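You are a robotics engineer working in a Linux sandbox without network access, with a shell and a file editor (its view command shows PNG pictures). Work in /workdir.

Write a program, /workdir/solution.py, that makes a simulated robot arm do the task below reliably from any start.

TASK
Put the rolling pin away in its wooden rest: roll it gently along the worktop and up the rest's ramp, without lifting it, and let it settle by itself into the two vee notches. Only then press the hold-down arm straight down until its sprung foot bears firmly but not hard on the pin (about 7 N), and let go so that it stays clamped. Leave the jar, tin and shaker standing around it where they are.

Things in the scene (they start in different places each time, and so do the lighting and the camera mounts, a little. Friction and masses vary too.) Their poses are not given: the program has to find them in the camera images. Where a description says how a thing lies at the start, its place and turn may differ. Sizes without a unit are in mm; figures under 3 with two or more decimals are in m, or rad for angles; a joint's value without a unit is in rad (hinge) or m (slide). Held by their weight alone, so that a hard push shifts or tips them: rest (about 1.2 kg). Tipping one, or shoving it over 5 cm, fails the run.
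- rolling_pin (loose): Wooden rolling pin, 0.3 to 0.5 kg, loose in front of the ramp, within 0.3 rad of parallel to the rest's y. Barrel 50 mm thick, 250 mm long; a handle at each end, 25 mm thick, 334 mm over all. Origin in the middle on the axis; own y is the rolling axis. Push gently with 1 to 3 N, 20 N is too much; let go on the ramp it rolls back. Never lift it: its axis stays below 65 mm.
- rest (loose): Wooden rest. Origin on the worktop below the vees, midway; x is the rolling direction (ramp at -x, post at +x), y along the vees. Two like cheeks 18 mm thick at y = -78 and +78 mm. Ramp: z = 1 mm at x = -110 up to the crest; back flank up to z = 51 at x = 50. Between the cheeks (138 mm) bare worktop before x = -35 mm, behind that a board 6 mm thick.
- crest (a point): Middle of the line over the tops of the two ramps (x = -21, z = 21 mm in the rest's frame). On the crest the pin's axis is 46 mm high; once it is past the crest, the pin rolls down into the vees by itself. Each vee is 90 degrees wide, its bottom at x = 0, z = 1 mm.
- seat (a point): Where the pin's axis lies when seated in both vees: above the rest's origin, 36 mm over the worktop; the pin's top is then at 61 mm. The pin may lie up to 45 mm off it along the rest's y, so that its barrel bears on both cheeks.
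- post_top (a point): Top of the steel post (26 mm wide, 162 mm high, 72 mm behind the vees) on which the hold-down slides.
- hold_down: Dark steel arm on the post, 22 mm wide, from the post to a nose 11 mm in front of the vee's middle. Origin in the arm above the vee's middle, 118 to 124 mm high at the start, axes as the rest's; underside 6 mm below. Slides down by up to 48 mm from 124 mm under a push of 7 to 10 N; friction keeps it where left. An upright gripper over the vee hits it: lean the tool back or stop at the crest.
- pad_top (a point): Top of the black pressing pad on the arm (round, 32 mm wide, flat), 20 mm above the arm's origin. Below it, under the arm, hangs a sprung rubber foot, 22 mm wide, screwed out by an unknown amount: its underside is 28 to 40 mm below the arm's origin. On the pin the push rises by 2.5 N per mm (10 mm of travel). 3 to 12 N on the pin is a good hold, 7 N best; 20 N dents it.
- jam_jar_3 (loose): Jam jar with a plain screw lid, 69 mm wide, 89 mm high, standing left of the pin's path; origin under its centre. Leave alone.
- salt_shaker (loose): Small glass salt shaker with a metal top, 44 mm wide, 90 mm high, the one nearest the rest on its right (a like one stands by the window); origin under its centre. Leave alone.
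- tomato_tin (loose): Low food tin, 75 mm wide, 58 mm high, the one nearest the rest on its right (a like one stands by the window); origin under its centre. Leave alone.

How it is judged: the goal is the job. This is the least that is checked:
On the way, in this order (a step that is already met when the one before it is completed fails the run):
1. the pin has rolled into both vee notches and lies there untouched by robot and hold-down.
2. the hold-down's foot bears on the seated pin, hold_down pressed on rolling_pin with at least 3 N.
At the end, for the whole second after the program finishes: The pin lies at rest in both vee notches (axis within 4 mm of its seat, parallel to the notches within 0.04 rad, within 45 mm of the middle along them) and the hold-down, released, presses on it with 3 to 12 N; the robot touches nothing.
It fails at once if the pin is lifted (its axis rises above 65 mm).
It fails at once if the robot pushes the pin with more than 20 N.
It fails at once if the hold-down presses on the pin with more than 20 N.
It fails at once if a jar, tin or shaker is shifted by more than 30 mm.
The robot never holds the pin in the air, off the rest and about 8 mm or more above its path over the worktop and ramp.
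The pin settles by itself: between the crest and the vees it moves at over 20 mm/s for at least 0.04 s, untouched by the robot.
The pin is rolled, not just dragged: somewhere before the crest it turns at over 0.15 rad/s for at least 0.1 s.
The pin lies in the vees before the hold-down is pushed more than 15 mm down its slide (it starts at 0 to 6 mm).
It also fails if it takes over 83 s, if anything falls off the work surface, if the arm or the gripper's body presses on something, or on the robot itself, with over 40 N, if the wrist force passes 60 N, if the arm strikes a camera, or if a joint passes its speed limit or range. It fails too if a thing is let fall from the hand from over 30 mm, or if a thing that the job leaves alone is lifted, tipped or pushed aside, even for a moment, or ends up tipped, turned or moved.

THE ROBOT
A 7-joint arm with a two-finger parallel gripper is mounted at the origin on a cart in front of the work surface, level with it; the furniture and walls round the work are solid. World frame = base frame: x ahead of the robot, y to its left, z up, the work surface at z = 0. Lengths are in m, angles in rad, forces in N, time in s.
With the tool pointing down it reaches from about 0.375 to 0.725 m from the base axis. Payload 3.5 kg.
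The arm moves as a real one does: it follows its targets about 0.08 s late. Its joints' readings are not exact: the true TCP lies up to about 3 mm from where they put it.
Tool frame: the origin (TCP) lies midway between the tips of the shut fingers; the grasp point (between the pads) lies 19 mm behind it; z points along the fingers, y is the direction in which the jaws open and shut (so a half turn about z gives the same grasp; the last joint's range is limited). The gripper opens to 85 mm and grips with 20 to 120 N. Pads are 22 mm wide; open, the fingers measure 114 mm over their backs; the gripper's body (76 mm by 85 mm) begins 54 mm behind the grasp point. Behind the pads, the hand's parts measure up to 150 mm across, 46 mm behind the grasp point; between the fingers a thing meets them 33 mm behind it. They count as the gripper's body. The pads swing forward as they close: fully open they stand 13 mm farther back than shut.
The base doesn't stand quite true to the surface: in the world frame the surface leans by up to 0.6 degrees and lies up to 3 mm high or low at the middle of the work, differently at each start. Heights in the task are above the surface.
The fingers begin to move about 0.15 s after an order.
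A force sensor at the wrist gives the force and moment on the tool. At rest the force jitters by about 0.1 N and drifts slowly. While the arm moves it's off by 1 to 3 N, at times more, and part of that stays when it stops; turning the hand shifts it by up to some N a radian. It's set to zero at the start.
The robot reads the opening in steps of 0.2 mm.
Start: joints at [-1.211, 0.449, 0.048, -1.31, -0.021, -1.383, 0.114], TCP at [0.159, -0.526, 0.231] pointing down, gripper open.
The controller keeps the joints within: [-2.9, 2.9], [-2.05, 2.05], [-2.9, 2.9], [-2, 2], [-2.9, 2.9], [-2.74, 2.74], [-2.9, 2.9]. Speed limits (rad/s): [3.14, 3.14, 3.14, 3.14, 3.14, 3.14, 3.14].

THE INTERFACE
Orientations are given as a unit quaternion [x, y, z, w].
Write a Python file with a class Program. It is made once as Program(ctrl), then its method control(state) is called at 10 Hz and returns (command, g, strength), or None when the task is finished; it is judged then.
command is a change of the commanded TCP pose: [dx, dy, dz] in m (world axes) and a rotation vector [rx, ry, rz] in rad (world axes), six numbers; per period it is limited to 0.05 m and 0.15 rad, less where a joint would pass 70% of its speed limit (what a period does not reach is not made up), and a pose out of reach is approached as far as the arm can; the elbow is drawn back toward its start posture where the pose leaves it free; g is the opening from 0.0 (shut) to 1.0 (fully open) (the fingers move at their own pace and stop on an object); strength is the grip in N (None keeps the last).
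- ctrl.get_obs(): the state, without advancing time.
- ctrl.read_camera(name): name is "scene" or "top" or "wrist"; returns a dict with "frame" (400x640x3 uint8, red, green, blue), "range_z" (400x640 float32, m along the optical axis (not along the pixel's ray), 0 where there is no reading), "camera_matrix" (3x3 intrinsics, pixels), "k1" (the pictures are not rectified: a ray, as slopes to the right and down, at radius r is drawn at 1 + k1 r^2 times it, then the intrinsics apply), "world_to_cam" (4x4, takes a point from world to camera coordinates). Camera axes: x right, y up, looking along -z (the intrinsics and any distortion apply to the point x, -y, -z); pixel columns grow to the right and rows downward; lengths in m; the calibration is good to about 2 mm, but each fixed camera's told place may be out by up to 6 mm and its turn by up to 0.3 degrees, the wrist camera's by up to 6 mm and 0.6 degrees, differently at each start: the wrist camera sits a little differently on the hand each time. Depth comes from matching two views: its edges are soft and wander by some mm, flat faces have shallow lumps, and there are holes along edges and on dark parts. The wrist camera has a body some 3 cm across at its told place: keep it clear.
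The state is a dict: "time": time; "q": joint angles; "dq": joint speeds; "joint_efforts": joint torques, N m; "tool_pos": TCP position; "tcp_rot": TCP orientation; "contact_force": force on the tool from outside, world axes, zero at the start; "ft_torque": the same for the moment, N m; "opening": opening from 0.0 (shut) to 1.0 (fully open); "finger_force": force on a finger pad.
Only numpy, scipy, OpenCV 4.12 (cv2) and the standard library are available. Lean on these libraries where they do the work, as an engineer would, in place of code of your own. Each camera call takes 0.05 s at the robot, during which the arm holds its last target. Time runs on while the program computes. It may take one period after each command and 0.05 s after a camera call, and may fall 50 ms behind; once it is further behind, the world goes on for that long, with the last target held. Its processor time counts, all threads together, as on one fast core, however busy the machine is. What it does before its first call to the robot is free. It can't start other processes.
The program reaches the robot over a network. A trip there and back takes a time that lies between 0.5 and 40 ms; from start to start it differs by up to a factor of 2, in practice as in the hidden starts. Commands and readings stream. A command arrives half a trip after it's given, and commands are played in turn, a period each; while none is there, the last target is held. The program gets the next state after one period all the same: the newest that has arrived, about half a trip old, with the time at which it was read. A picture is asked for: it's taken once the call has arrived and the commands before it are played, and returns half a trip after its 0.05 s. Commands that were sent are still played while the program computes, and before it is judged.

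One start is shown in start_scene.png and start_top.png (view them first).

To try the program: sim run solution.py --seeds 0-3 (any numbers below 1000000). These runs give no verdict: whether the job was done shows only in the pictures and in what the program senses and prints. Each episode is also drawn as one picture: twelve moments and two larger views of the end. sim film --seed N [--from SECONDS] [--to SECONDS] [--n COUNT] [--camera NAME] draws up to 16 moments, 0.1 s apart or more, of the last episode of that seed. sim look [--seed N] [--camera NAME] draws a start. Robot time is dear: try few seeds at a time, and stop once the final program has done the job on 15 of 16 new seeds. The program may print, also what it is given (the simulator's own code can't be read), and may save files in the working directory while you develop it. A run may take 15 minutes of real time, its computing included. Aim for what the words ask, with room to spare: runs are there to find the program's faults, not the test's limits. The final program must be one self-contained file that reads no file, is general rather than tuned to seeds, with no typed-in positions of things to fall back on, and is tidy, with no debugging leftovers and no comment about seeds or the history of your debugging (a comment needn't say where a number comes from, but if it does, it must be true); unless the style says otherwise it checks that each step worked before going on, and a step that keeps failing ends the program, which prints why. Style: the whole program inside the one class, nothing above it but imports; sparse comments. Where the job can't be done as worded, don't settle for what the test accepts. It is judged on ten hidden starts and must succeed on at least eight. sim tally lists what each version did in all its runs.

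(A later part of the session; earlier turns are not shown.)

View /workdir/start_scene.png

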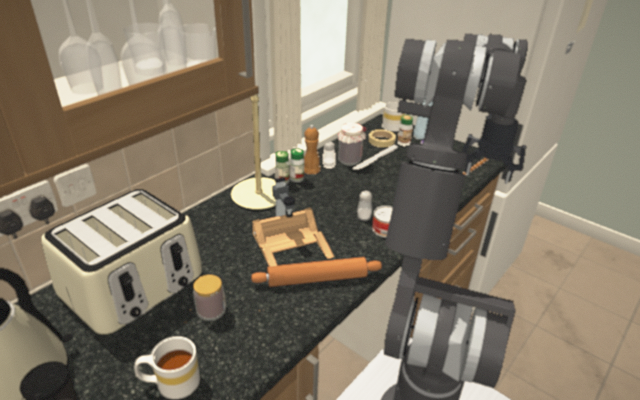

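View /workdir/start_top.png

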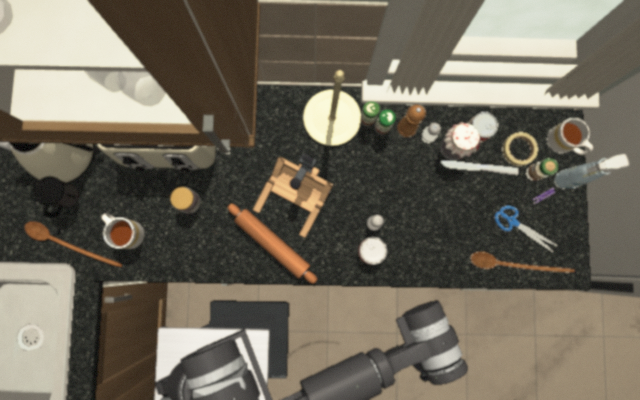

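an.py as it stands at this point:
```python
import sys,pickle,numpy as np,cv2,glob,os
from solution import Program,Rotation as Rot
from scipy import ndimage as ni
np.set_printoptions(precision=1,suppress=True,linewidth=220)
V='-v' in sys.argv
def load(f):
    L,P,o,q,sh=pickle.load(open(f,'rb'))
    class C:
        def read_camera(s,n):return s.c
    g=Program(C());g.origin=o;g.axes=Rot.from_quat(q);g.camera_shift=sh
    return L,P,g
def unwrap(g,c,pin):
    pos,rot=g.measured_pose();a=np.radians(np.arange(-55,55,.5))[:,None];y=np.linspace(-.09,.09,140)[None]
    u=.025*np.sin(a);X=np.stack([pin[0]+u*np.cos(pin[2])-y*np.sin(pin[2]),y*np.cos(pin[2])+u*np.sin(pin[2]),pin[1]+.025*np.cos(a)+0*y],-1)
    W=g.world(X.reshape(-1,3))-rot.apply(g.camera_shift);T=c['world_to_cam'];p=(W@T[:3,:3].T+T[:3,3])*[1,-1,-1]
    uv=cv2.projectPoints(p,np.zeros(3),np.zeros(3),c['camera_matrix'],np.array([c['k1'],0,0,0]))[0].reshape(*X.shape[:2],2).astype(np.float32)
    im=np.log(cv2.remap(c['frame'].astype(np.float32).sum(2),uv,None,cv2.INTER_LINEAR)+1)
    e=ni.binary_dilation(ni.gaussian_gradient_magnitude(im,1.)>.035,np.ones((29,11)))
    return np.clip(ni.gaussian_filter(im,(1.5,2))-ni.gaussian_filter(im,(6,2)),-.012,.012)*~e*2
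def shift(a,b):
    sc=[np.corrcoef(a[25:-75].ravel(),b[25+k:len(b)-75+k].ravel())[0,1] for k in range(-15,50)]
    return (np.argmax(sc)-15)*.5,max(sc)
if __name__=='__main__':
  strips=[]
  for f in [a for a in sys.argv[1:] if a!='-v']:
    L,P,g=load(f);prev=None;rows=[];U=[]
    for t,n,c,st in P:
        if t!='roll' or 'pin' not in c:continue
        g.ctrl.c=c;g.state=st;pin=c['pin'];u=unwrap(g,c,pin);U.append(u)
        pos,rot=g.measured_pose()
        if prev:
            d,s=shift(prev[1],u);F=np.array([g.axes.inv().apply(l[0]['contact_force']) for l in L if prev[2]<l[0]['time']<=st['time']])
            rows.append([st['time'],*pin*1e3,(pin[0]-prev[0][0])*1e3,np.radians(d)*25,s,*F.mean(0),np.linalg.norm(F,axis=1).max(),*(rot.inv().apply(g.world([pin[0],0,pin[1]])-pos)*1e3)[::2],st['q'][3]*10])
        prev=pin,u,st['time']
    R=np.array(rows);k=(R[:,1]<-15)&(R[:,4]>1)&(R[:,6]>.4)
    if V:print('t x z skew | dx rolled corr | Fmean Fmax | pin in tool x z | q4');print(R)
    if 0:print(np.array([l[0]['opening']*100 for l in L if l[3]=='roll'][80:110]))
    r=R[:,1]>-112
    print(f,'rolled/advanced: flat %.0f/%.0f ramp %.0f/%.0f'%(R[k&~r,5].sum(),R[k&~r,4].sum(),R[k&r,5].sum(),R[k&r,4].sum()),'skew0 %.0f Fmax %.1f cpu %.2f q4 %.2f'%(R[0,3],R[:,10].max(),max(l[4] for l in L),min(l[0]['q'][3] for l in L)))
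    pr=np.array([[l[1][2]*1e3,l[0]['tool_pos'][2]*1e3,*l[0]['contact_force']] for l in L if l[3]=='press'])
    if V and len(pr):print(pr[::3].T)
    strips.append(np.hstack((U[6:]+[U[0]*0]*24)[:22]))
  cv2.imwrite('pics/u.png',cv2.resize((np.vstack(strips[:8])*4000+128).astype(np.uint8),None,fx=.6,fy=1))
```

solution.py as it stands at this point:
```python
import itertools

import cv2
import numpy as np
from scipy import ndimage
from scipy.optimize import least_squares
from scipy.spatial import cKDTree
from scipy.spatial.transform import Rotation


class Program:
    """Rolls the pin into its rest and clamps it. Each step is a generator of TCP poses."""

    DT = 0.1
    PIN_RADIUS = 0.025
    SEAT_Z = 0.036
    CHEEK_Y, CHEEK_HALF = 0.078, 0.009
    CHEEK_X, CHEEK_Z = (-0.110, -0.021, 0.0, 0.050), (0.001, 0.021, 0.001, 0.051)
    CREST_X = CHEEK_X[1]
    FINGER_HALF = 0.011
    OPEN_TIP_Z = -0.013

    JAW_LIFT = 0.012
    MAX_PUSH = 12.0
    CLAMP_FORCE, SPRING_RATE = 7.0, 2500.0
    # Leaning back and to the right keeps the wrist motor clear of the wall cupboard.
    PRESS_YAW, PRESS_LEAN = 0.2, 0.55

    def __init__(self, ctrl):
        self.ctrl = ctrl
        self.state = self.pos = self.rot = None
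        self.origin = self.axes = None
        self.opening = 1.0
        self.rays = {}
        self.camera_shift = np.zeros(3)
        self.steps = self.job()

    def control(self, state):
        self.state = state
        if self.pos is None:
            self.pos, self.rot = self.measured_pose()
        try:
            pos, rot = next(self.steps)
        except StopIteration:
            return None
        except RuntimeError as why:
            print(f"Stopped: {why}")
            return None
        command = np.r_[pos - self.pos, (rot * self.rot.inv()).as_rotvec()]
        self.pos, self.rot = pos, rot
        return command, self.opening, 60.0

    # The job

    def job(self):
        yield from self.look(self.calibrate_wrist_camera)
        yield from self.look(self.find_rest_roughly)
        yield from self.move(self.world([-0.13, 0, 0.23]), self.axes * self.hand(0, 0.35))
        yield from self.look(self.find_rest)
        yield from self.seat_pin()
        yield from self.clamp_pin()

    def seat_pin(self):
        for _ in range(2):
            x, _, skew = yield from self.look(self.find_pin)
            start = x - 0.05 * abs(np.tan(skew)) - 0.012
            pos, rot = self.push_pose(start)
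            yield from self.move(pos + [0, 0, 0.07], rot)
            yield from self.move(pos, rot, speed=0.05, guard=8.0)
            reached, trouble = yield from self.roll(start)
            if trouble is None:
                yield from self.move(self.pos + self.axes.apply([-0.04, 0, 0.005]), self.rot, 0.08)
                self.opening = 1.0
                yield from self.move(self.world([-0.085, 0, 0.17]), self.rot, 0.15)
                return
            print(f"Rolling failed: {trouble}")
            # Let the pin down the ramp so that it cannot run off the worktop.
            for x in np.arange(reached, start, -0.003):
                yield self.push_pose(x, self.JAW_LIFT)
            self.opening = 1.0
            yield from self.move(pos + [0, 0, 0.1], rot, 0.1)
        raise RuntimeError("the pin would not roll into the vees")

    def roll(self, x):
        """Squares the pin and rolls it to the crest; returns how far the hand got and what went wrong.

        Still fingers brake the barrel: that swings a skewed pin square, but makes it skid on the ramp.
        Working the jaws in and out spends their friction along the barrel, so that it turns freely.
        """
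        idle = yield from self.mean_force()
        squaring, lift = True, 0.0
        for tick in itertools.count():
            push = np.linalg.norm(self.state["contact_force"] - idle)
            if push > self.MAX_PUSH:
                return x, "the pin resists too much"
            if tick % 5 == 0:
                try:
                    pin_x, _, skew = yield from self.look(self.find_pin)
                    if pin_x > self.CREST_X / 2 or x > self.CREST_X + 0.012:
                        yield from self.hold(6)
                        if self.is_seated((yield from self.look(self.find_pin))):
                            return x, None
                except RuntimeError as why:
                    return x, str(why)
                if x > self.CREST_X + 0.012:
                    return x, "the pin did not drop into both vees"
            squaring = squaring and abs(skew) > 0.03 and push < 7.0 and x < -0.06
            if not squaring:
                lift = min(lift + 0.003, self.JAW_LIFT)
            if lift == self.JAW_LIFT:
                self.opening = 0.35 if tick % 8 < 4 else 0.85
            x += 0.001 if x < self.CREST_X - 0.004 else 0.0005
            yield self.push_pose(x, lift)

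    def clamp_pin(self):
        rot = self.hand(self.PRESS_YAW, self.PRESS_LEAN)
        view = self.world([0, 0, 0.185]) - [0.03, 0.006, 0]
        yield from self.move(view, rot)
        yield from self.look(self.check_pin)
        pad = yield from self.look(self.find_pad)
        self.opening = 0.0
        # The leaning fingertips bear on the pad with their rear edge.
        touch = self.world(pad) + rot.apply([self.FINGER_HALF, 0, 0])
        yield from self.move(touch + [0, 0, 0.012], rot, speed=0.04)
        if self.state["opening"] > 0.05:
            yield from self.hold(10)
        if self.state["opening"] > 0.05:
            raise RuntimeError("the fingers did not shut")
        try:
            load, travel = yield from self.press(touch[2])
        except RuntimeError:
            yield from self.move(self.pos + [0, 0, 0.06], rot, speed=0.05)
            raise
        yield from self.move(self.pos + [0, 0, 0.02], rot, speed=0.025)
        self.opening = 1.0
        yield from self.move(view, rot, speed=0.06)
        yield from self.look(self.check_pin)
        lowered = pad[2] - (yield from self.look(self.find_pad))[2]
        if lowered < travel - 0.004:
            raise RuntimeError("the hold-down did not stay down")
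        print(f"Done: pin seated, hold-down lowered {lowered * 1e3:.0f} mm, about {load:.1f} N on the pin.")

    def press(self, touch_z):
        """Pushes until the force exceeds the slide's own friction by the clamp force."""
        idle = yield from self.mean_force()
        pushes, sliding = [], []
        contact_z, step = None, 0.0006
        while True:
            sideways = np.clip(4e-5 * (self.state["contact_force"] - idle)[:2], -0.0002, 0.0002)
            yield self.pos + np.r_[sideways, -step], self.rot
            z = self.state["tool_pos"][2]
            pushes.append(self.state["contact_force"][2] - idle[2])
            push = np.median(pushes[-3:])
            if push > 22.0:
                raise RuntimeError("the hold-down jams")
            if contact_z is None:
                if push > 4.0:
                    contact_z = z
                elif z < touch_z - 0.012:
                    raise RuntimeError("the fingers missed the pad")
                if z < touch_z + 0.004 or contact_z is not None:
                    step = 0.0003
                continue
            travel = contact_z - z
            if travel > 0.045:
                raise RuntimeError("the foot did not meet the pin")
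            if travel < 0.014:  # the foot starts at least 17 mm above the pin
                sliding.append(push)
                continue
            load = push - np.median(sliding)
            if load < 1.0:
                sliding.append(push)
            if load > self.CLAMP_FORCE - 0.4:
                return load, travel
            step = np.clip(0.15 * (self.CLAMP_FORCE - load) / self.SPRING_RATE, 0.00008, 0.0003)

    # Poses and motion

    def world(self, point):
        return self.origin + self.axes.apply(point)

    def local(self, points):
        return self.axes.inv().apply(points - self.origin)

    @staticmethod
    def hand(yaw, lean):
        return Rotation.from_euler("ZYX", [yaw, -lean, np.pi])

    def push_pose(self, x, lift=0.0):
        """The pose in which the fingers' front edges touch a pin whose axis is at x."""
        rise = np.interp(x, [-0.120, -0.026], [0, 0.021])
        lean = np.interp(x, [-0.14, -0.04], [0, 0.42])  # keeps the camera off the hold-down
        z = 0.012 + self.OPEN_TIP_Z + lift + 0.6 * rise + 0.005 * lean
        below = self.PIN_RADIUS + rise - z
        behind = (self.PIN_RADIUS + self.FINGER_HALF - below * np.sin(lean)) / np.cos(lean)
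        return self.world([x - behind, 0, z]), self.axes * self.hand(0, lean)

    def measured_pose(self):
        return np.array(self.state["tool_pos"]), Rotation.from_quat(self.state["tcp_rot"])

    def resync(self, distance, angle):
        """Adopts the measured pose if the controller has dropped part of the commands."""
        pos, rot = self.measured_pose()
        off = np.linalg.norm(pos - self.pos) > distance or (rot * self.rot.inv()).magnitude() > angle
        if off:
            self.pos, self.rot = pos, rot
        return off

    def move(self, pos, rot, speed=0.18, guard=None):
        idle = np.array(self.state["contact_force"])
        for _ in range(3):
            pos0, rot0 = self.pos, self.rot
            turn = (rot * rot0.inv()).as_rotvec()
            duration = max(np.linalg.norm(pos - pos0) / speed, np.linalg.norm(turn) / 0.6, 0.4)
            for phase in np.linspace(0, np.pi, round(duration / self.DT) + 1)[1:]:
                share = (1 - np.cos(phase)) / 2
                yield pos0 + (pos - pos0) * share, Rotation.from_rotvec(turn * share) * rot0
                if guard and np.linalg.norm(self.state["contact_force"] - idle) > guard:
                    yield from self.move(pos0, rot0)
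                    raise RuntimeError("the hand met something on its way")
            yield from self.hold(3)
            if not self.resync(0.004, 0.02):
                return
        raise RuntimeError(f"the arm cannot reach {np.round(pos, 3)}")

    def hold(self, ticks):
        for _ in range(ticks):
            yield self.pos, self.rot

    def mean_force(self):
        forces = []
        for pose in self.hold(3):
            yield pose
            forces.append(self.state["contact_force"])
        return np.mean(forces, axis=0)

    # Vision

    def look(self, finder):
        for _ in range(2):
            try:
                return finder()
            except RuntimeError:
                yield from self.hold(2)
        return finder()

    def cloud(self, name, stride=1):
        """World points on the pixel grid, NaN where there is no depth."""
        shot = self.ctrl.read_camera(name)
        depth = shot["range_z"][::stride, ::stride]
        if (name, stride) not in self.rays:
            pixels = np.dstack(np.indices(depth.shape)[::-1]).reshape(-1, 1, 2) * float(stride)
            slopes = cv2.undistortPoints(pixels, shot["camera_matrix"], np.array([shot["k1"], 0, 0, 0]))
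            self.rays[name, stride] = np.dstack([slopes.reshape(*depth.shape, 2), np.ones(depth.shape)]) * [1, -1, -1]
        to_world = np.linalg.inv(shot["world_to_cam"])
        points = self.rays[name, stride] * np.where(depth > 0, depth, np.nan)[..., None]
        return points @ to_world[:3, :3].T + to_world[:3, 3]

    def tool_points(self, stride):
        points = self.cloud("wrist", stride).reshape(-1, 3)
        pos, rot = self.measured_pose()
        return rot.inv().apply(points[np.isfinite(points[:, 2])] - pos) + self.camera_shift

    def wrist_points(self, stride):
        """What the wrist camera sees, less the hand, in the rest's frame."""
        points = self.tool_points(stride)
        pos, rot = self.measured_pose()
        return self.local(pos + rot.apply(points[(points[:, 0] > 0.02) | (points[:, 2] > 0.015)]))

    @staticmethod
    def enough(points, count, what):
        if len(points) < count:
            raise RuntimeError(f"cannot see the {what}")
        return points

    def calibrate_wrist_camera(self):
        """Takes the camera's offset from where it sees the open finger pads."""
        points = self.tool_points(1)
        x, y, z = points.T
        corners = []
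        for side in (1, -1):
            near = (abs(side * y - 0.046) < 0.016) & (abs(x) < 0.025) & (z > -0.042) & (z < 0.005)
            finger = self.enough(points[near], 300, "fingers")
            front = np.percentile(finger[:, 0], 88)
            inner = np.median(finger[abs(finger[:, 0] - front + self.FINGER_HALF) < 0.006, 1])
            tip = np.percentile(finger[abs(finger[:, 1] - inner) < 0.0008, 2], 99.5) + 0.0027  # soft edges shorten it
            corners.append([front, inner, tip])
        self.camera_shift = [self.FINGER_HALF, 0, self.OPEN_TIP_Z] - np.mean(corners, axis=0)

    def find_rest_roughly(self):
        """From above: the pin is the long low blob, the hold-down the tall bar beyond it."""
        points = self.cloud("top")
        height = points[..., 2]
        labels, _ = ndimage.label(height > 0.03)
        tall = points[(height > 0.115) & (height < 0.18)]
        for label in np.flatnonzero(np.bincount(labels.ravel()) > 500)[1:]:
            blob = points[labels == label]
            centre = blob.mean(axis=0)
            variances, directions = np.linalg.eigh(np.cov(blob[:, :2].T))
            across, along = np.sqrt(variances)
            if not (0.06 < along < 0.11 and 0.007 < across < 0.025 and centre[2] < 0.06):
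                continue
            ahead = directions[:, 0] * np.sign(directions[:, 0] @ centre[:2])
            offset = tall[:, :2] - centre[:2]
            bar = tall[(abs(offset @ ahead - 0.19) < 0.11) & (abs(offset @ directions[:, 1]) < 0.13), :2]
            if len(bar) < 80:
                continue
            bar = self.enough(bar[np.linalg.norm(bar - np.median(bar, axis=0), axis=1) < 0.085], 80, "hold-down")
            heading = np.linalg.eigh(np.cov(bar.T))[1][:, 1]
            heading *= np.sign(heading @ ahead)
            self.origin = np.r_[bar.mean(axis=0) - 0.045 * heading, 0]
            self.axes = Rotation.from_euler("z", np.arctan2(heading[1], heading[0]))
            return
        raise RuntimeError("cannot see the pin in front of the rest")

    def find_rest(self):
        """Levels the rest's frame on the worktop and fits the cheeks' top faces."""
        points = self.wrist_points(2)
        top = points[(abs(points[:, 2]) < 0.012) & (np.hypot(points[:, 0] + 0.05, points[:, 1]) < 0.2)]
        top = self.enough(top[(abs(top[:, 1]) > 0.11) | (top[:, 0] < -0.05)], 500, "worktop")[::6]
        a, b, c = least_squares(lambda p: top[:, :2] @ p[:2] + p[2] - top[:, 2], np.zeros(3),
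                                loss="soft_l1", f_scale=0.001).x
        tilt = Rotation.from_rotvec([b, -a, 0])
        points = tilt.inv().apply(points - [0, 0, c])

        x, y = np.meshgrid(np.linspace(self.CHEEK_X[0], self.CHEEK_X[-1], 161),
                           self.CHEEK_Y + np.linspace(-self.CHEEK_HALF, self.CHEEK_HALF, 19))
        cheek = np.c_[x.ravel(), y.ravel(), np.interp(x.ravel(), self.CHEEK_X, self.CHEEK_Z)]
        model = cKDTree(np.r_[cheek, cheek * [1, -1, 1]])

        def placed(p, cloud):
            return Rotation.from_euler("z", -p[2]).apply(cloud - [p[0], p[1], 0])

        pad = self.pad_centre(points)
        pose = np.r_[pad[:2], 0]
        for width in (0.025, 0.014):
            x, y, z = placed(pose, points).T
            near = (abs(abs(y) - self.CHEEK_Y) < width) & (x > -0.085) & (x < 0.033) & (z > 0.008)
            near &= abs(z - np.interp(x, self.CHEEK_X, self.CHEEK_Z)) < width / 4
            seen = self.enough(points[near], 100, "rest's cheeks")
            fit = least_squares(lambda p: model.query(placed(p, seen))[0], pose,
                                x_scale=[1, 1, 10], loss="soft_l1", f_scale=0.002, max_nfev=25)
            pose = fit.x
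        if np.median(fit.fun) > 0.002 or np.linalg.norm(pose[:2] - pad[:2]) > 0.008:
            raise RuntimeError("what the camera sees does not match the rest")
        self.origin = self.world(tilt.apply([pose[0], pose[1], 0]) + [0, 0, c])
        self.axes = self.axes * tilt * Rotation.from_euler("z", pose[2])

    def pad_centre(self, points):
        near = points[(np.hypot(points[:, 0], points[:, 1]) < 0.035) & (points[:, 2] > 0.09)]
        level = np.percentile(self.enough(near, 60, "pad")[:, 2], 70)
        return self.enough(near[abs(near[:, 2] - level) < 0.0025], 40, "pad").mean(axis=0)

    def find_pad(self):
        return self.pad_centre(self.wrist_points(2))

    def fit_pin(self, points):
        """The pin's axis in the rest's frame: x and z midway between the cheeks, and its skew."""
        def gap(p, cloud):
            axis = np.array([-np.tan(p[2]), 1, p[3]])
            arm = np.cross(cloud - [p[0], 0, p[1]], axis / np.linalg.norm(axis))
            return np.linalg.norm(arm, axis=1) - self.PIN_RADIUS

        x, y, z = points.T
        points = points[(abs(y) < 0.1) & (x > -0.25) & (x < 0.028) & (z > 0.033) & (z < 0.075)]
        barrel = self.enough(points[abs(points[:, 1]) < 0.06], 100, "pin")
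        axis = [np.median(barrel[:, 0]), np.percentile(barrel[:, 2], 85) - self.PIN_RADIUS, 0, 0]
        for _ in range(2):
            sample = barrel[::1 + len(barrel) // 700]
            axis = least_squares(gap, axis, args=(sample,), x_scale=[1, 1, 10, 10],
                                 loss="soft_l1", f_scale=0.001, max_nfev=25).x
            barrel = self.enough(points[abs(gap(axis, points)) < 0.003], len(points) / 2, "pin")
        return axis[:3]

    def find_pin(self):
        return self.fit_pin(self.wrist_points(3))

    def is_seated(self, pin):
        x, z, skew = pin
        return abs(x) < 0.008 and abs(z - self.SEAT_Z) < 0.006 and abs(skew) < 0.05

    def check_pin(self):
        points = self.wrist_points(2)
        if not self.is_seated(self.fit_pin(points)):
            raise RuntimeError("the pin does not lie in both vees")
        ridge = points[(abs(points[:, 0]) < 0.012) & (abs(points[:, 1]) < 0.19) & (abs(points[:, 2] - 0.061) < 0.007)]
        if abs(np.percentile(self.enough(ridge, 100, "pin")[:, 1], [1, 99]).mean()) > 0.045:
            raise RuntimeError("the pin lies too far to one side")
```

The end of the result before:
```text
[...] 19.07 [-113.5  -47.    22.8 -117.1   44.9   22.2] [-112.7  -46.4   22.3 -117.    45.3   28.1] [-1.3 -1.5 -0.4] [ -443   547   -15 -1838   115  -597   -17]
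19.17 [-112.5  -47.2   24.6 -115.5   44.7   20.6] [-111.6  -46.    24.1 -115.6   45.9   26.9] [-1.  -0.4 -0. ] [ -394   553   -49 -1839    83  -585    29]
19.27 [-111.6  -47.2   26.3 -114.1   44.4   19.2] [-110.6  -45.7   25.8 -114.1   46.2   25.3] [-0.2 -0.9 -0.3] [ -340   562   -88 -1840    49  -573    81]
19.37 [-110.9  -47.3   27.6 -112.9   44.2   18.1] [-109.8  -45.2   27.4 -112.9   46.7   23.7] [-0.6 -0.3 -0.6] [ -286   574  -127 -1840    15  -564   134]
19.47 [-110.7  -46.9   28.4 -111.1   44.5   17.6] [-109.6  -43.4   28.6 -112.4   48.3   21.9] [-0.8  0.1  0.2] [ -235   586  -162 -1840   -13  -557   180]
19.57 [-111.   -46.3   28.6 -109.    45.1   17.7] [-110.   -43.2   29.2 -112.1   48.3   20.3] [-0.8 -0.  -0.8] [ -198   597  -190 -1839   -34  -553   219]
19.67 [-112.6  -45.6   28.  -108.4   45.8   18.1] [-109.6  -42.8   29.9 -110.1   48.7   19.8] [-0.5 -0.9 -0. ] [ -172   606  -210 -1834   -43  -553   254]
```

```bash
cd /workdir; python3 - <<'E'
def between(a,b,new):
    global s
    i=s.index(a);j=s.index(b,i);s=s[:i]+new+s[j:]
def rep(a,b):
    global s
    assert s.count(a)==1,a;s=s.replace(a,b)
s=open('solution.py').read()
rep("import itertools\n\n","")
rep("    JAW_LIFT = 0.012\n","    STROKE, STROKE_TICKS = 0.008, 10\n    ROCK, LEAD = 0.12, 0.04\n")
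between("    def seat_pin","    def clamp_pin",'''    def seat_pin(self):
        for _ in range(2):
            pin_x, _, skew = yield from self.look(self.find_pin)
            if pin_x > self.CHEEK_X[0] + 0.01:
                raise RuntimeError("the pin does not lie in front of the ramp")
            start = pin_x - 0.05 * abs(np.tan(skew)) - 0.012
            pos, rot = self.push_pose(start)
            yield from self.move(pos + [0, 0, 0.07], rot)
            yield from self.move(pos, rot, speed=0.05, guard=8.0)
            reached, trouble = yield from self.roll(start)
            if trouble is None:
                pos, rot = self.push_pose(reached)
                yield from self.move(pos + self.axes.apply([-0.035, 0, 0.01]), rot, speed=0.06)
                yield from self.move(self.world([-0.085, 0, 0.17]), rot, speed=0.15)
                yield from self.look(self.check_pin)
                return
            print(f"Rolling failed: {trouble}")
            # Let the pin down the ramp so that it cannot run off the worktop.
            for x in np.arange(reached, start, -0.002):
                yield self.push_pose(x)
            yield from self.hold(5)
            yield from self.move(pos + [0, 0, 0.1], rot, speed=0.1)
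        raise RuntimeError("the pin would not roll into the vees")

    def roll(self, x):
        """Strokes the pin up to the crest; returns how far the hand got and what went wrong.

        Pushed steadily, the grippy fingers brake the pin and it skids. So the hand rocks:
        the leading finger rises with the barrel's surface while the other sinks, just clear of it.
        """
        idle = yield from self.mean_force()
        rock, side = 0.0, 1
        while x < self.CREST_X + 0.01:
            advance = np.clip(self.CREST_X + 0.002 - x, self.STROKE / 2, self.STROKE)
            swing = side * self.ROCK - rock
            for phase in np.linspace(0, np.pi, self.STROKE_TICKS + 1)[1:]:
                share = (1 - np.cos(phase)) / 2
                lead = side * self.LEAD * min(1, 2 * np.sin(phase))
                yield self.push_pose(x + advance * share, rock + swing * share, lead)
                if np.linalg.norm(self.state["contact_force"] - idle) > self.MAX_PUSH:
                    return x, "the fingers meet too much resistance"
            x, rock, side = x + advance, rock + swing, -side
            if np.linalg.norm(self.state["tool_pos"] - self.pos) > 0.008:
                yield from self.hold(3)
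                self.resync(0.006, 0.02)
            try:
                pin_x, _, _ = yield from self.look(self.find_pin)
                if pin_x > self.CREST_X + 0.004:
                    yield from self.hold(6)
                    if self.is_seated((yield from self.look(self.find_pin))):
                        return x, None
            except RuntimeError as why:
                return x, str(why)
        return x, "the pin did not drop into both vees"

''')
rep("""        yield from self.look(self.check_pin)
        pad = ""","        pad = ")
rep("""        yield from self.look(self.check_pin)
        lowered""","""        if not self.is_seated((yield from self.look(self.find_pin))):
            raise RuntimeError("the pin left its seat while being clamped")
        lowered""")
rep("travel - 0.004","travel - 0.002")
between("    def press(self","    # Poses",'''    def press(self, touch_z):
        """Pushes until the force exceeds the slide's own friction by the clamp force."""
        idle = yield from self.mean_force()
        heights, pushes = [], []
        contact_z = free_z = None
        step = 0.0006
        while True:
            force = self.state["contact_force"] - idle
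            z = self.state["tool_pos"][2]
            heights.append(z)
            pushes.append(force[2])
            push = np.median(pushes[-3:])
            if push > 22.0 or z - self.pos[2] > 0.015:
                raise RuntimeError("the hold-down jams")
            if contact_z is None:
                if z < touch_z + 0.004:
                    step = 0.0003
                if push > 4.0 and z < touch_z + 0.007:
                    contact_z = free_z = z
                elif z < touch_z - 0.012:
                    raise RuntimeError("the fingers missed the pad")
            elif contact_z - z > 0.044:
                raise RuntimeError("the foot did not meet the pin")
            elif contact_z - z > 0.012:  # the foot starts at least 17 mm above the pin
                earlier = abs(np.array(heights) - z - 0.007) < 0.0035
                load = push - np.median(np.array(pushes)[earlier])
                if load < 1.0:
                    free_z = z
                # A real rise in force comes with travel of the spring.
                if load > self.CLAMP_FORCE - 0.2 and (free_z - z) * self.SPRING_RATE > self.CLAMP_FORCE / 2:
                    return load, contact_z - z
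                step = np.clip(0.15 * (self.CLAMP_FORCE - load) / self.SPRING_RATE, 0.00008, 0.0003)
            give_way = np.clip(4e-5 * force[:2], -0.0002, 0.0002)
            yield self.pos + np.r_[give_way, -step], self.rot

''')
between("    def push_pose","    def measured_pose",'''    def push_pose(self, x, rock=0.0, lead=0.0):
        """The pose in which the open fingers' front edges touch a pin whose axis is at x."""
        axis = self.world([x, 0, np.interp(x, [-0.120, -0.026], [0.025, 0.046])])
        lean = np.interp(x, [-0.125, -0.035], [0, 0.42])  # keeps hand and camera off the hold-down
        rot = self.axes * self.hand(0, lean) * Rotation.from_euler("ZX", [lead, rock])
        ahead = self.PIN_RADIUS + self.FINGER_HALF + 0.03 * abs(lead)
        return axis - rot.apply([ahead, 0, self.OPEN_TIP_Z - 0.005]), rot

''')
open('solution.py','w').write(s)
s=open('an.py').read()
rep("    pr=np.array","""    Q=np.array([l[0]['q'] for l in L])*[1,1,1,-1,1,-1,1];C=[Rot.identity(len(Q))]
    for i,a in enumerate('zyzyzy'):C.append(C[-1]*Rot.from_euler(a,Q[:,i:i+1]))
    T=np.array([l[0]['tool_pos'] for l in L]);RR=Rot.from_quat([l[0]['tcp_rot'] for l in L]);w=T-RR.apply([0,0,.321])
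    cl=min(np.linalg.norm(np.maximum([.545,-.162,.43]-(w+C[5].apply([.05*np.cos(a),y,.05*np.sin(a)])),0),axis=1).min() for y in (0,.06,.124) for a in np.arange(0,6.3,.3))
    k=np.array([l[3]=='roll' for l in L]);cam=g.local(T+RR.apply([.0666,.0066,-.1423]+g.camera_shift))[k]
    tip=min(g.local(T+RR.apply([a,b,-.013]))[k,2].min() for a in (-.011,.011) for b in (-.05,.05))
    print('    cupboard %.0f cam-pad %.0f tip z %.0f lowcorr %d'%(cl*1e3,np.hypot(cam[:,0]+.016,cam[:,2]-.144).min()*1e3,tip*1e3,((R[:,6]<=.4)&(R[:,1]<-15)&r).sum()))
    pr=np.array""")
rep("    if V and len(pr)","    if len(pr):print('    press side max %.1f slide %.1f end %.1f spring mm %.1f'%(np.hypot(pr[:,2],pr[:,3]).max(),np.median(pr[-70:-35,4]),pr[-2:,4].mean(),pr[pr[:,4]<np.median(pr[-70:-35,4])+.5,1][-1]-pr[-1,1]))\n    if V and len(pr)")
open('an.py','w').write(s)
E
rm -f data/[rab]_*; cat solution.py dbg_tail.py > dbg.py; sim run dbg.py --seeds 6-9 | grep -v drawn; sim run dbg.py --seeds 16-19| grep -v drawn; python3 an.py data/r_*
```

```text
seed 6: ran (52.11 s)
  peaks (forces smoothed over 0.04 s; joint_speed as a share of its limit): {'wrist_N': 16.04, 'joint_speed': 0.45}
  printed:
    pad [ -2.8   2.7 137.8]
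    pin [-153.3   24.6 -266.8] ends [-95.6 109.5]
    roll end 27.7 (np.float64(-0.019000000000000003), None)
    pin [ 0.2 36.   0.8] ends [-128.2  113.3]
    resync 31.5  [-2.6 -3.   3. ]
    pad [ -0.8  -1.6 137.9]
    press (np.float64(6.967583538220875), np.float64(0.024327488070569586))
    pin [-0.  36.1  2.8] ends [-108.4  112.3]
    pad [ -0.6  -1.6 113.9]
    Done: pin seated, hold-down lowered 24 mm, about 7.0 N on the pin.
    r_539_373
seed 7: ran (55.49 s)
  peaks (forces smoothed over 0.04 s; joint_speed as a share of its limit): {'wrist_N': 16.12, 'joint_speed': 0.49}
  printed:
    pad [  1.4  -1.9 141.5]
    pin [-176.4   24.7 -112.3] ends [-73.  115.1]
    roll end 31.3 (np.float64(-0.015000000000000003), None)
    pin [ 0.9 36.  -1.6] ends [-110.3  131.4]
    pad [  0.2  -2.1 142.2]
    press (np.float64(6.967642026169061), np.float64(0.025573409340694853))
    pin [ 1.7 36.2  0.8] ends [-103.8  130.2]
    pad [  0.6  -2.1 116.8]
    Done: pin seated, hold-down lowered 25 mm, about 7.0 N on the pin.
    r_534_346
seed 8: ran (52.23 s)
  peaks (forces smoothed over 0.04 s; joint_speed as a share of its limit): {'wrist_N': 16.29, 'joint_speed': 0.46}
  printed:
    pad [  4.7   2.3 138.4]
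    pin [-161.7   24.7 -108.4] ends [-94.5 114.7]
    roll end 27.7 (np.float64(-0.01914553871685802), None)
    pin [ 0.1 35.8  2.1] ends [-117.2  123.6]
    pad [ -0.4   0.5 138.3]
    press (np.float64(6.959746757900788), np.float64(0.028044246673136305))
    pin [ 0.6 35.8  2.5] ends [-80.4 123.5]
    pad [ -0.2   0.7 110.6]
    Done: pin seated, hold-down lowered 28 mm, about 7.0 N on the pin.
    r_518_351
seed 9: ran (50.0 s)
  peaks (forces smoothed over 0.04 s; joint_speed as a share of its limit): {'wrist_N': 15.97, 'joint_speed': 0.54}
  printed:
    pad [ -2.3  -5.1 139.6]
    pin [-151.7   24.7 -128. ] ends [-85.8 134.9]
    roll end 27.2 (np.float64(-0.019000000000000003), None)
    pin [-0.1 36.   0.2] ends [-112.4  129.8]
    pad [ -1.1  -1.3 139.2]
    press (np.float64(6.832517692227251), np.float64(0.02257260702474241))
    pin [-0.1 35.5  0.6] ends [-89.3 130.2]
    pad [ -1.   -1.2 116.9]
    Done: pin seated, hold-down lowered 22 mm, about 6.8 N on the pin.
    r_607_235
4 run
seed 16: ran (55.13 s)
  peaks (forces smoothed over 0.04 s; joint_speed as a share of its limit): {'wrist_N': 16.22, 'joint_speed': 0.57}
  printed:
    pad [  3.3   2.9 139.9]
    pin [-148.5   24.6   37.9] ends [-107.3  129.5]
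    roll end 27.3 (np.float64(-0.015000000000000003), None)
    pin [ 0.8 36.1  3.7] ends [-111.1  130.4]
    pad [  0.3  -1.5 140.2]
    press (np.float64(6.805969126452174), np.float64(0.03400517456542848))
    pin [ 0.9 36.   4.7] ends [-101.7  129.7]
    pad [  0.1  -1.4 106.5]
    Done: pin seated, hold-down lowered 34 mm, about 6.8 N on the pin.
    r_552_275
seed 17: ran (57.08 s)
  peaks (forces smoothed over 0.04 s; joint_speed as a share of its limit): {'wrist_N': 16.24, 'joint_speed': 0.56}
  printed:
    resync 2.8  [-4.5 -0.7  0.7]
    pad [  7.9   0.3 142.5]
    pin [-164.1   24.6 -316.1] ends [-101.3  118.4]
    roll end 31.0 (np.float64(-0.019000000000000003), None)
    pin [ 0.5 36.4  0.3] ends [-133.9  108.9]
    pad [ -0.1   0.  142.8]
    press (np.float64(6.81199293335462), np.float64(0.0321380970159269))
    pin [ 0.8 36.1  1. ] ends [-105.2  108.3]
    pad [  0.1   0.3 110.9]
    Done: pin seated, hold-down lowered 32 mm, about 6.8 N on the pin.
    r_554_235
seed 18: ran (54.98 s)
  peaks (forces smoothed over 0.04 s; joint_speed as a share of its limit): {'wrist_N': 15.87, 'joint_speed': 0.52}
  printed:
    pad [  3.4  -4.3 137.9]
    pin [-156.8   24.7 -266.8] ends [-84.9 120.9]
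    roll end 29.8 (np.float64(-0.018511077214914583), None)
    pin [ 1.  36.9  3.6] ends [-129.2  113.1]
    pad [ -0.3  -0.6 138.7]
    press (np.float64(6.921751903774965), np.float64(0.025303223489943225))
    pin [-0.2 36.3  1.9] ends [-118.9  111. ]
    pad [ -0.9  -0.6 113.5]
    Done: pin seated, hold-down lowered 25 mm, about 6.9 N on the pin.
    r_537_193
seed 19: ran (53.19 s)
  peaks (forces smoothed over 0.04 s; joint_speed as a share of its limit): {'wrist_N': 16.08, 'joint_speed': 0.55}
  printed:
    resync 2.7  [-4.  -1.6  0.4]
    pad [  4.   -6.2 141.5]
    pin [-151.2   24.6   80.3] ends [-117.6  110.7]
    roll end 27.9 (np.float64(-0.019000000000000003), None)
    pin [ 0.4 35.6  0.4] ends [-124.   117.3]
    pad [ -0.6  -0.2 141. ]
    press (np.float64(6.803837659236789), np.float64(0.02751401573523389))
    pin [-0.1 35.1  0.7] ends [-104.9  117.2]
    pad [ -0.8  -0.1 113.9]
    Done: pin seated, hold-down lowered 27 mm, about 6.8 N on the pin.
    r_546_301
4 run
data/r_518_351.pkl rolled/advanced: flat 14/19 ramp 63/84 skew0 -108 Fmax 2.3 cpu 0.17 q4 -1.98
    cupboard 113 cam-pad 38 tip z 13 lowcorr 0
    press side max 3.4 slide 9.4 end 16.3 spring mm 3.0
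data/r_534_346.pkl rolled/advanced: flat 10/13 ramp 60/80 skew0 -114 Fmax 2.7 cpu 0.17 q4 -1.99
    cupboard 86 cam-pad 35 tip z 13 lowcorr 2
    press side max 4.6 slide 9.1 end 15.9 spring mm 3.1
data/r_537_193.pkl rolled/advanced: flat 20/34 ramp 59/70 skew0 -262 Fmax 2.3 cpu 0.18 q4 -2.00
    cupboard 50 cam-pad 34 tip z 14 lowcorr 2
    press side max 3.6 slide 9.3 end 16.1 spring mm 2.9
data/r_539_373.pkl rolled/advanced: flat 20/36 ramp 62/85 skew0 -266 Fmax 3.1 cpu 0.19 q4 -1.92
    cupboard 89 cam-pad 37 tip z 15 lowcorr 0
    press side max 4.5 slide 9.2 end 16.0 spring mm 3.1
data/r_546_301.pkl rolled/advanced: flat 24/33 ramp 70/88 skew0 76 Fmax 3.1 cpu 0.17 q4 -1.98
    cupboard 80 cam-pad 36 tip z 13 lowcorr 1
    press side max 4.4 slide 9.2 end 15.8 spring mm 3.0
data/r_552_275.pkl rolled/advanced: flat 11/13 ramp 58/79 skew0 37 Fmax 3.4 cpu 0.14 q4 -1.99
    cupboard 74 cam-pad 34 tip z 14 lowcorr 2
    press side max 4.3 slide 9.5 end 16.3 spring mm 3.0
data/r_554_235.pkl rolled/advanced: flat 37/46 ramp 76/90 skew0 -312 Fmax 2.5 cpu 0.15 q4 -2.00
    cupboard 47 cam-pad 37 tip z 14 lowcorr 0
    press side max 4.6 slide 9.5 end 16.3 spring mm 2.9
data/r_607_235.pkl rolled/advanced: flat 14/24 ramp 72/92 skew0 -126 Fmax 3.4 cpu 0.18 q4 -1.93
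    cupboard 8 cam-pad 37 tip z 13 lowcorr 0
    press side max 4.6 slide 9.1 end 15.8 spring mm 2.9
```

```bash
cd /workdir; python3 - <<'E'
from an import *
L,P,g=load('data/r_607_235.pkl')
Q=np.array([l[0]['q'] for l in L])*[1,1,1,-1,1,-1,1];C=[Rot.identity(len(Q))]
for i,a in enumerate('zyzyzy'):C.append(C[-1]*Rot.from_euler(a,Q[:,i:i+1]))
T=np.array([l[0]['tool_pos'] for l in L]);RR=Rot.from_quat([l[0]['tcp_rot'] for l in L]);w=T-RR.apply([0,0,.321])
cl=np.min([np.linalg.norm(np.maximum([.545,-.162,.43]-(w+C[5].apply([.05*np.cos(a),y,.05*np.sin(a)])),0),axis=1) for y in (0,.06,.124) for a in np.arange(0,6.3,.3)],0)
for i in range(0,len(L),14):print('%.1f'%L[i][0]['time'],L[i][3],int(cl[i]*1e3),w[i]*1e3,C[5][i].apply([0,124,0]),Q[i]*100)
E
ls -t pics | head -9; cp $(ls -t pics/film_*_9.png | head -1) pics/last.png
```

View /workdir/pics/last.png

```text
0.0  397 [ 159.1 -526.5  551.3] [113.8  49.2   0.1] [-121.3   44.9    5.1  131.2   -2.1  138.3   11.4]
1.5  182 [ 275.4 -324.8  547.2] [82.6 92.4  3.9] [-85.9  14.4  13.4 172.8   1.3 109.3   5.8]
2.9  88 [ 380.8 -157.2  532.2] [ 27.1 120.9  -4.5] [-43.7  11.4  19.6 181.7  -6.2  86.3   9.9]
4.5  62 [ 409.2 -174.1  400.9] [ 29.5 120.4  -0.9] [-34.7  36.4   8.2 189.4  -4.7  88.2   4.9]
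5.9  94 [ 409.5 -174.2  331.3] [ 33.  119.5  -0.9] [-28.5  50.4   0.5 193.1  -1.4  70.3   2. ]
7.3 roll 77 [ 404.8 -207.2  329.8] [ 53.  111.4  12.7] [-38.5  51.6   3.8 188.6  12.4  74.2 -11.5]
8.8 roll 93 [ 434.4 -150.4  328.7] [ 22.9 121.2 -12.3] [-12.3  56.6 -12.3 187.1  -5.2  71.6  14. ]
10.3 roll 78 [ 440.3 -171.1  331.6] [ 30.9 119.9  -5.9] [-20.4  56.8  -7.  183.2  -1.4  73.7  -0.4]
11.8 roll 55 [ 436.6 -221.8  329.8] [ 53.7 110.9  13.7] [-38.5  57.7   3.2 177.2  13.2  80.2 -16.1]
13.3 roll 72 [ 452.9 -176.   329.1] [ 33.5 119.3  -4.9] [-19.9  59.9  -8.2 178.4   1.   73.6   5.7]
14.7 roll 83 [ 452.9 -155.6  330.3] [ 23.3 121.  -13.9] [-11.8  60.  -13.5 180.7  -5.3  64.9   6.9]
16.3 roll 59 [ 434.2 -213.3  328.3] [ 51.7 112.   12.8] [-36.9  56.9   3.  179.3  12.5  65.6 -18.9]
17.7 roll 68 [ 434.1 -193.4  326.2] [ 46.4 114.8   6.5] [-28.1  57.3  -3.3 181.4  10.3  56.3  -6.4]
19.3 roll 95 [ 445.5 -145.1  323. ] [ 24.5 120.2 -18.2] [ -2.9  62.7 -23.1 182.4  -2.   47.2  11.8]
20.7 roll 74 [ 427.7 -191.3  323. ] [ 47.2 114.4   7.1] [-28.2  56.8  -3.3 183.6  11.1  44.4 -15.3]
22.2 roll 72 [ 417.7 -209.2  314.1] [ 58.  107.7  20.5] [-40.1  56.1   6.5 184.8  19.8  39.2 -20.9]
23.8 roll 100 [ 435.1 -150.5  310.2] [ 37.4 117.6 -12.3] [ -1.8  65.2 -26.7 183.2   9.7  29.3   5.4]
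25.2 roll 91 [ 431.8 -169.   310.6] [ 43.4 116.1  -2.3] [-13.6  62.  -16.2 183.5  11.7  26.9  -9.5]
26.8 roll 65 [ 428.8 -219.7  308.6] [ 60.8 104.6  27.2] [-45.5  58.5  11.9 180.8  23.   34.8 -30.1]
28.2  86 [ 405.9 -172.9  321.3] [ 52.  112.4   7.2] [-19.1  54.9 -11.8 189.7  18.5  27.8 -15.6]
29.7  54 [ 400.6 -170.6  466.1] [ 42.8 116.3   2.9] [-12.2  31.4 -19.3 177.2   9.5  63.8  -7.7]
31.2  35 [ 418.6 -273.2  457.4] [67.5 90.2 51.8] [-56.8  39.6  11.7 158.8  42.4  75.9 -92. ]
32.6 press 8 [ 450.7 -266.8  434. ] [64.1 93.6 50.1] [-53.2  47.1  12.8 154.4  39.9  71.1 -88.1]
34.0 press 8 [ 450.5 -267.2  426.1] [64.9 92.8 50.5] [-53.7  48.   13.3 155.4  40.3  69.5 -89. ]
35.4 press 8 [ 450.6 -267.3  421.1] [65.4 92.4 50.7] [-53.9  48.5  13.6 155.9  40.5  68.4 -89.6]
36.8 press 9 [ 450.4 -267.2  417.5] [65.7 92.  51. ] [-54.1  48.9  13.8 156.4  40.8  67.5 -89.9]
38.2 press 11 [ 449.4 -266.6  414. ] [66.2 91.5 51.3] [-54.2  49.1  14.  157.2  41.3  66.3 -90.6]
39.6 press 14 [ 449.2 -266.5  409.9] [66.6 91.  51.5] [-54.4  49.5  14.2 157.7  41.6  65.4 -91.1]
41.0 press 17 [ 449.  -266.3  405.7] [67.1 90.5 51.8] [-54.5  50.   14.3 158.2  41.9  64.4 -91.7]
42.4 press 21 [ 448.8 -266.2  401.4] [67.6 90.  52. ] [-54.6  50.5  14.5 158.7  42.2  63.4 -92.2]
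43.8 press 25 [ 448.6 -266.   397.2] [68.  89.6 52.2] [-54.8  51.   14.7 159.1  42.5  62.4 -92.8]
45.2 press 27 [ 448.  -265.7  394.5] [68.4 89.1 52.5] [-54.9  51.2  14.8 159.6  42.9  61.5 -93.4]
46.6  26 [ 447.1 -265.5  395.5] [68.4 89.3 52.2] [-54.9  50.9  14.7 159.8  42.7  62.6 -93.1]
48.0  31 [ 423.4 -271.7  446.1] [67.6 90.2 51.7] [-56.7  41.4  12.5 159.5  42.2  73.1 -92.1]
u.png
film_47_19.png
film_47_18.png
film_47_17.png
film_47_16.png
film_43_9.png
film_43_8.png
film_43_7.png
film_43_6.png
```

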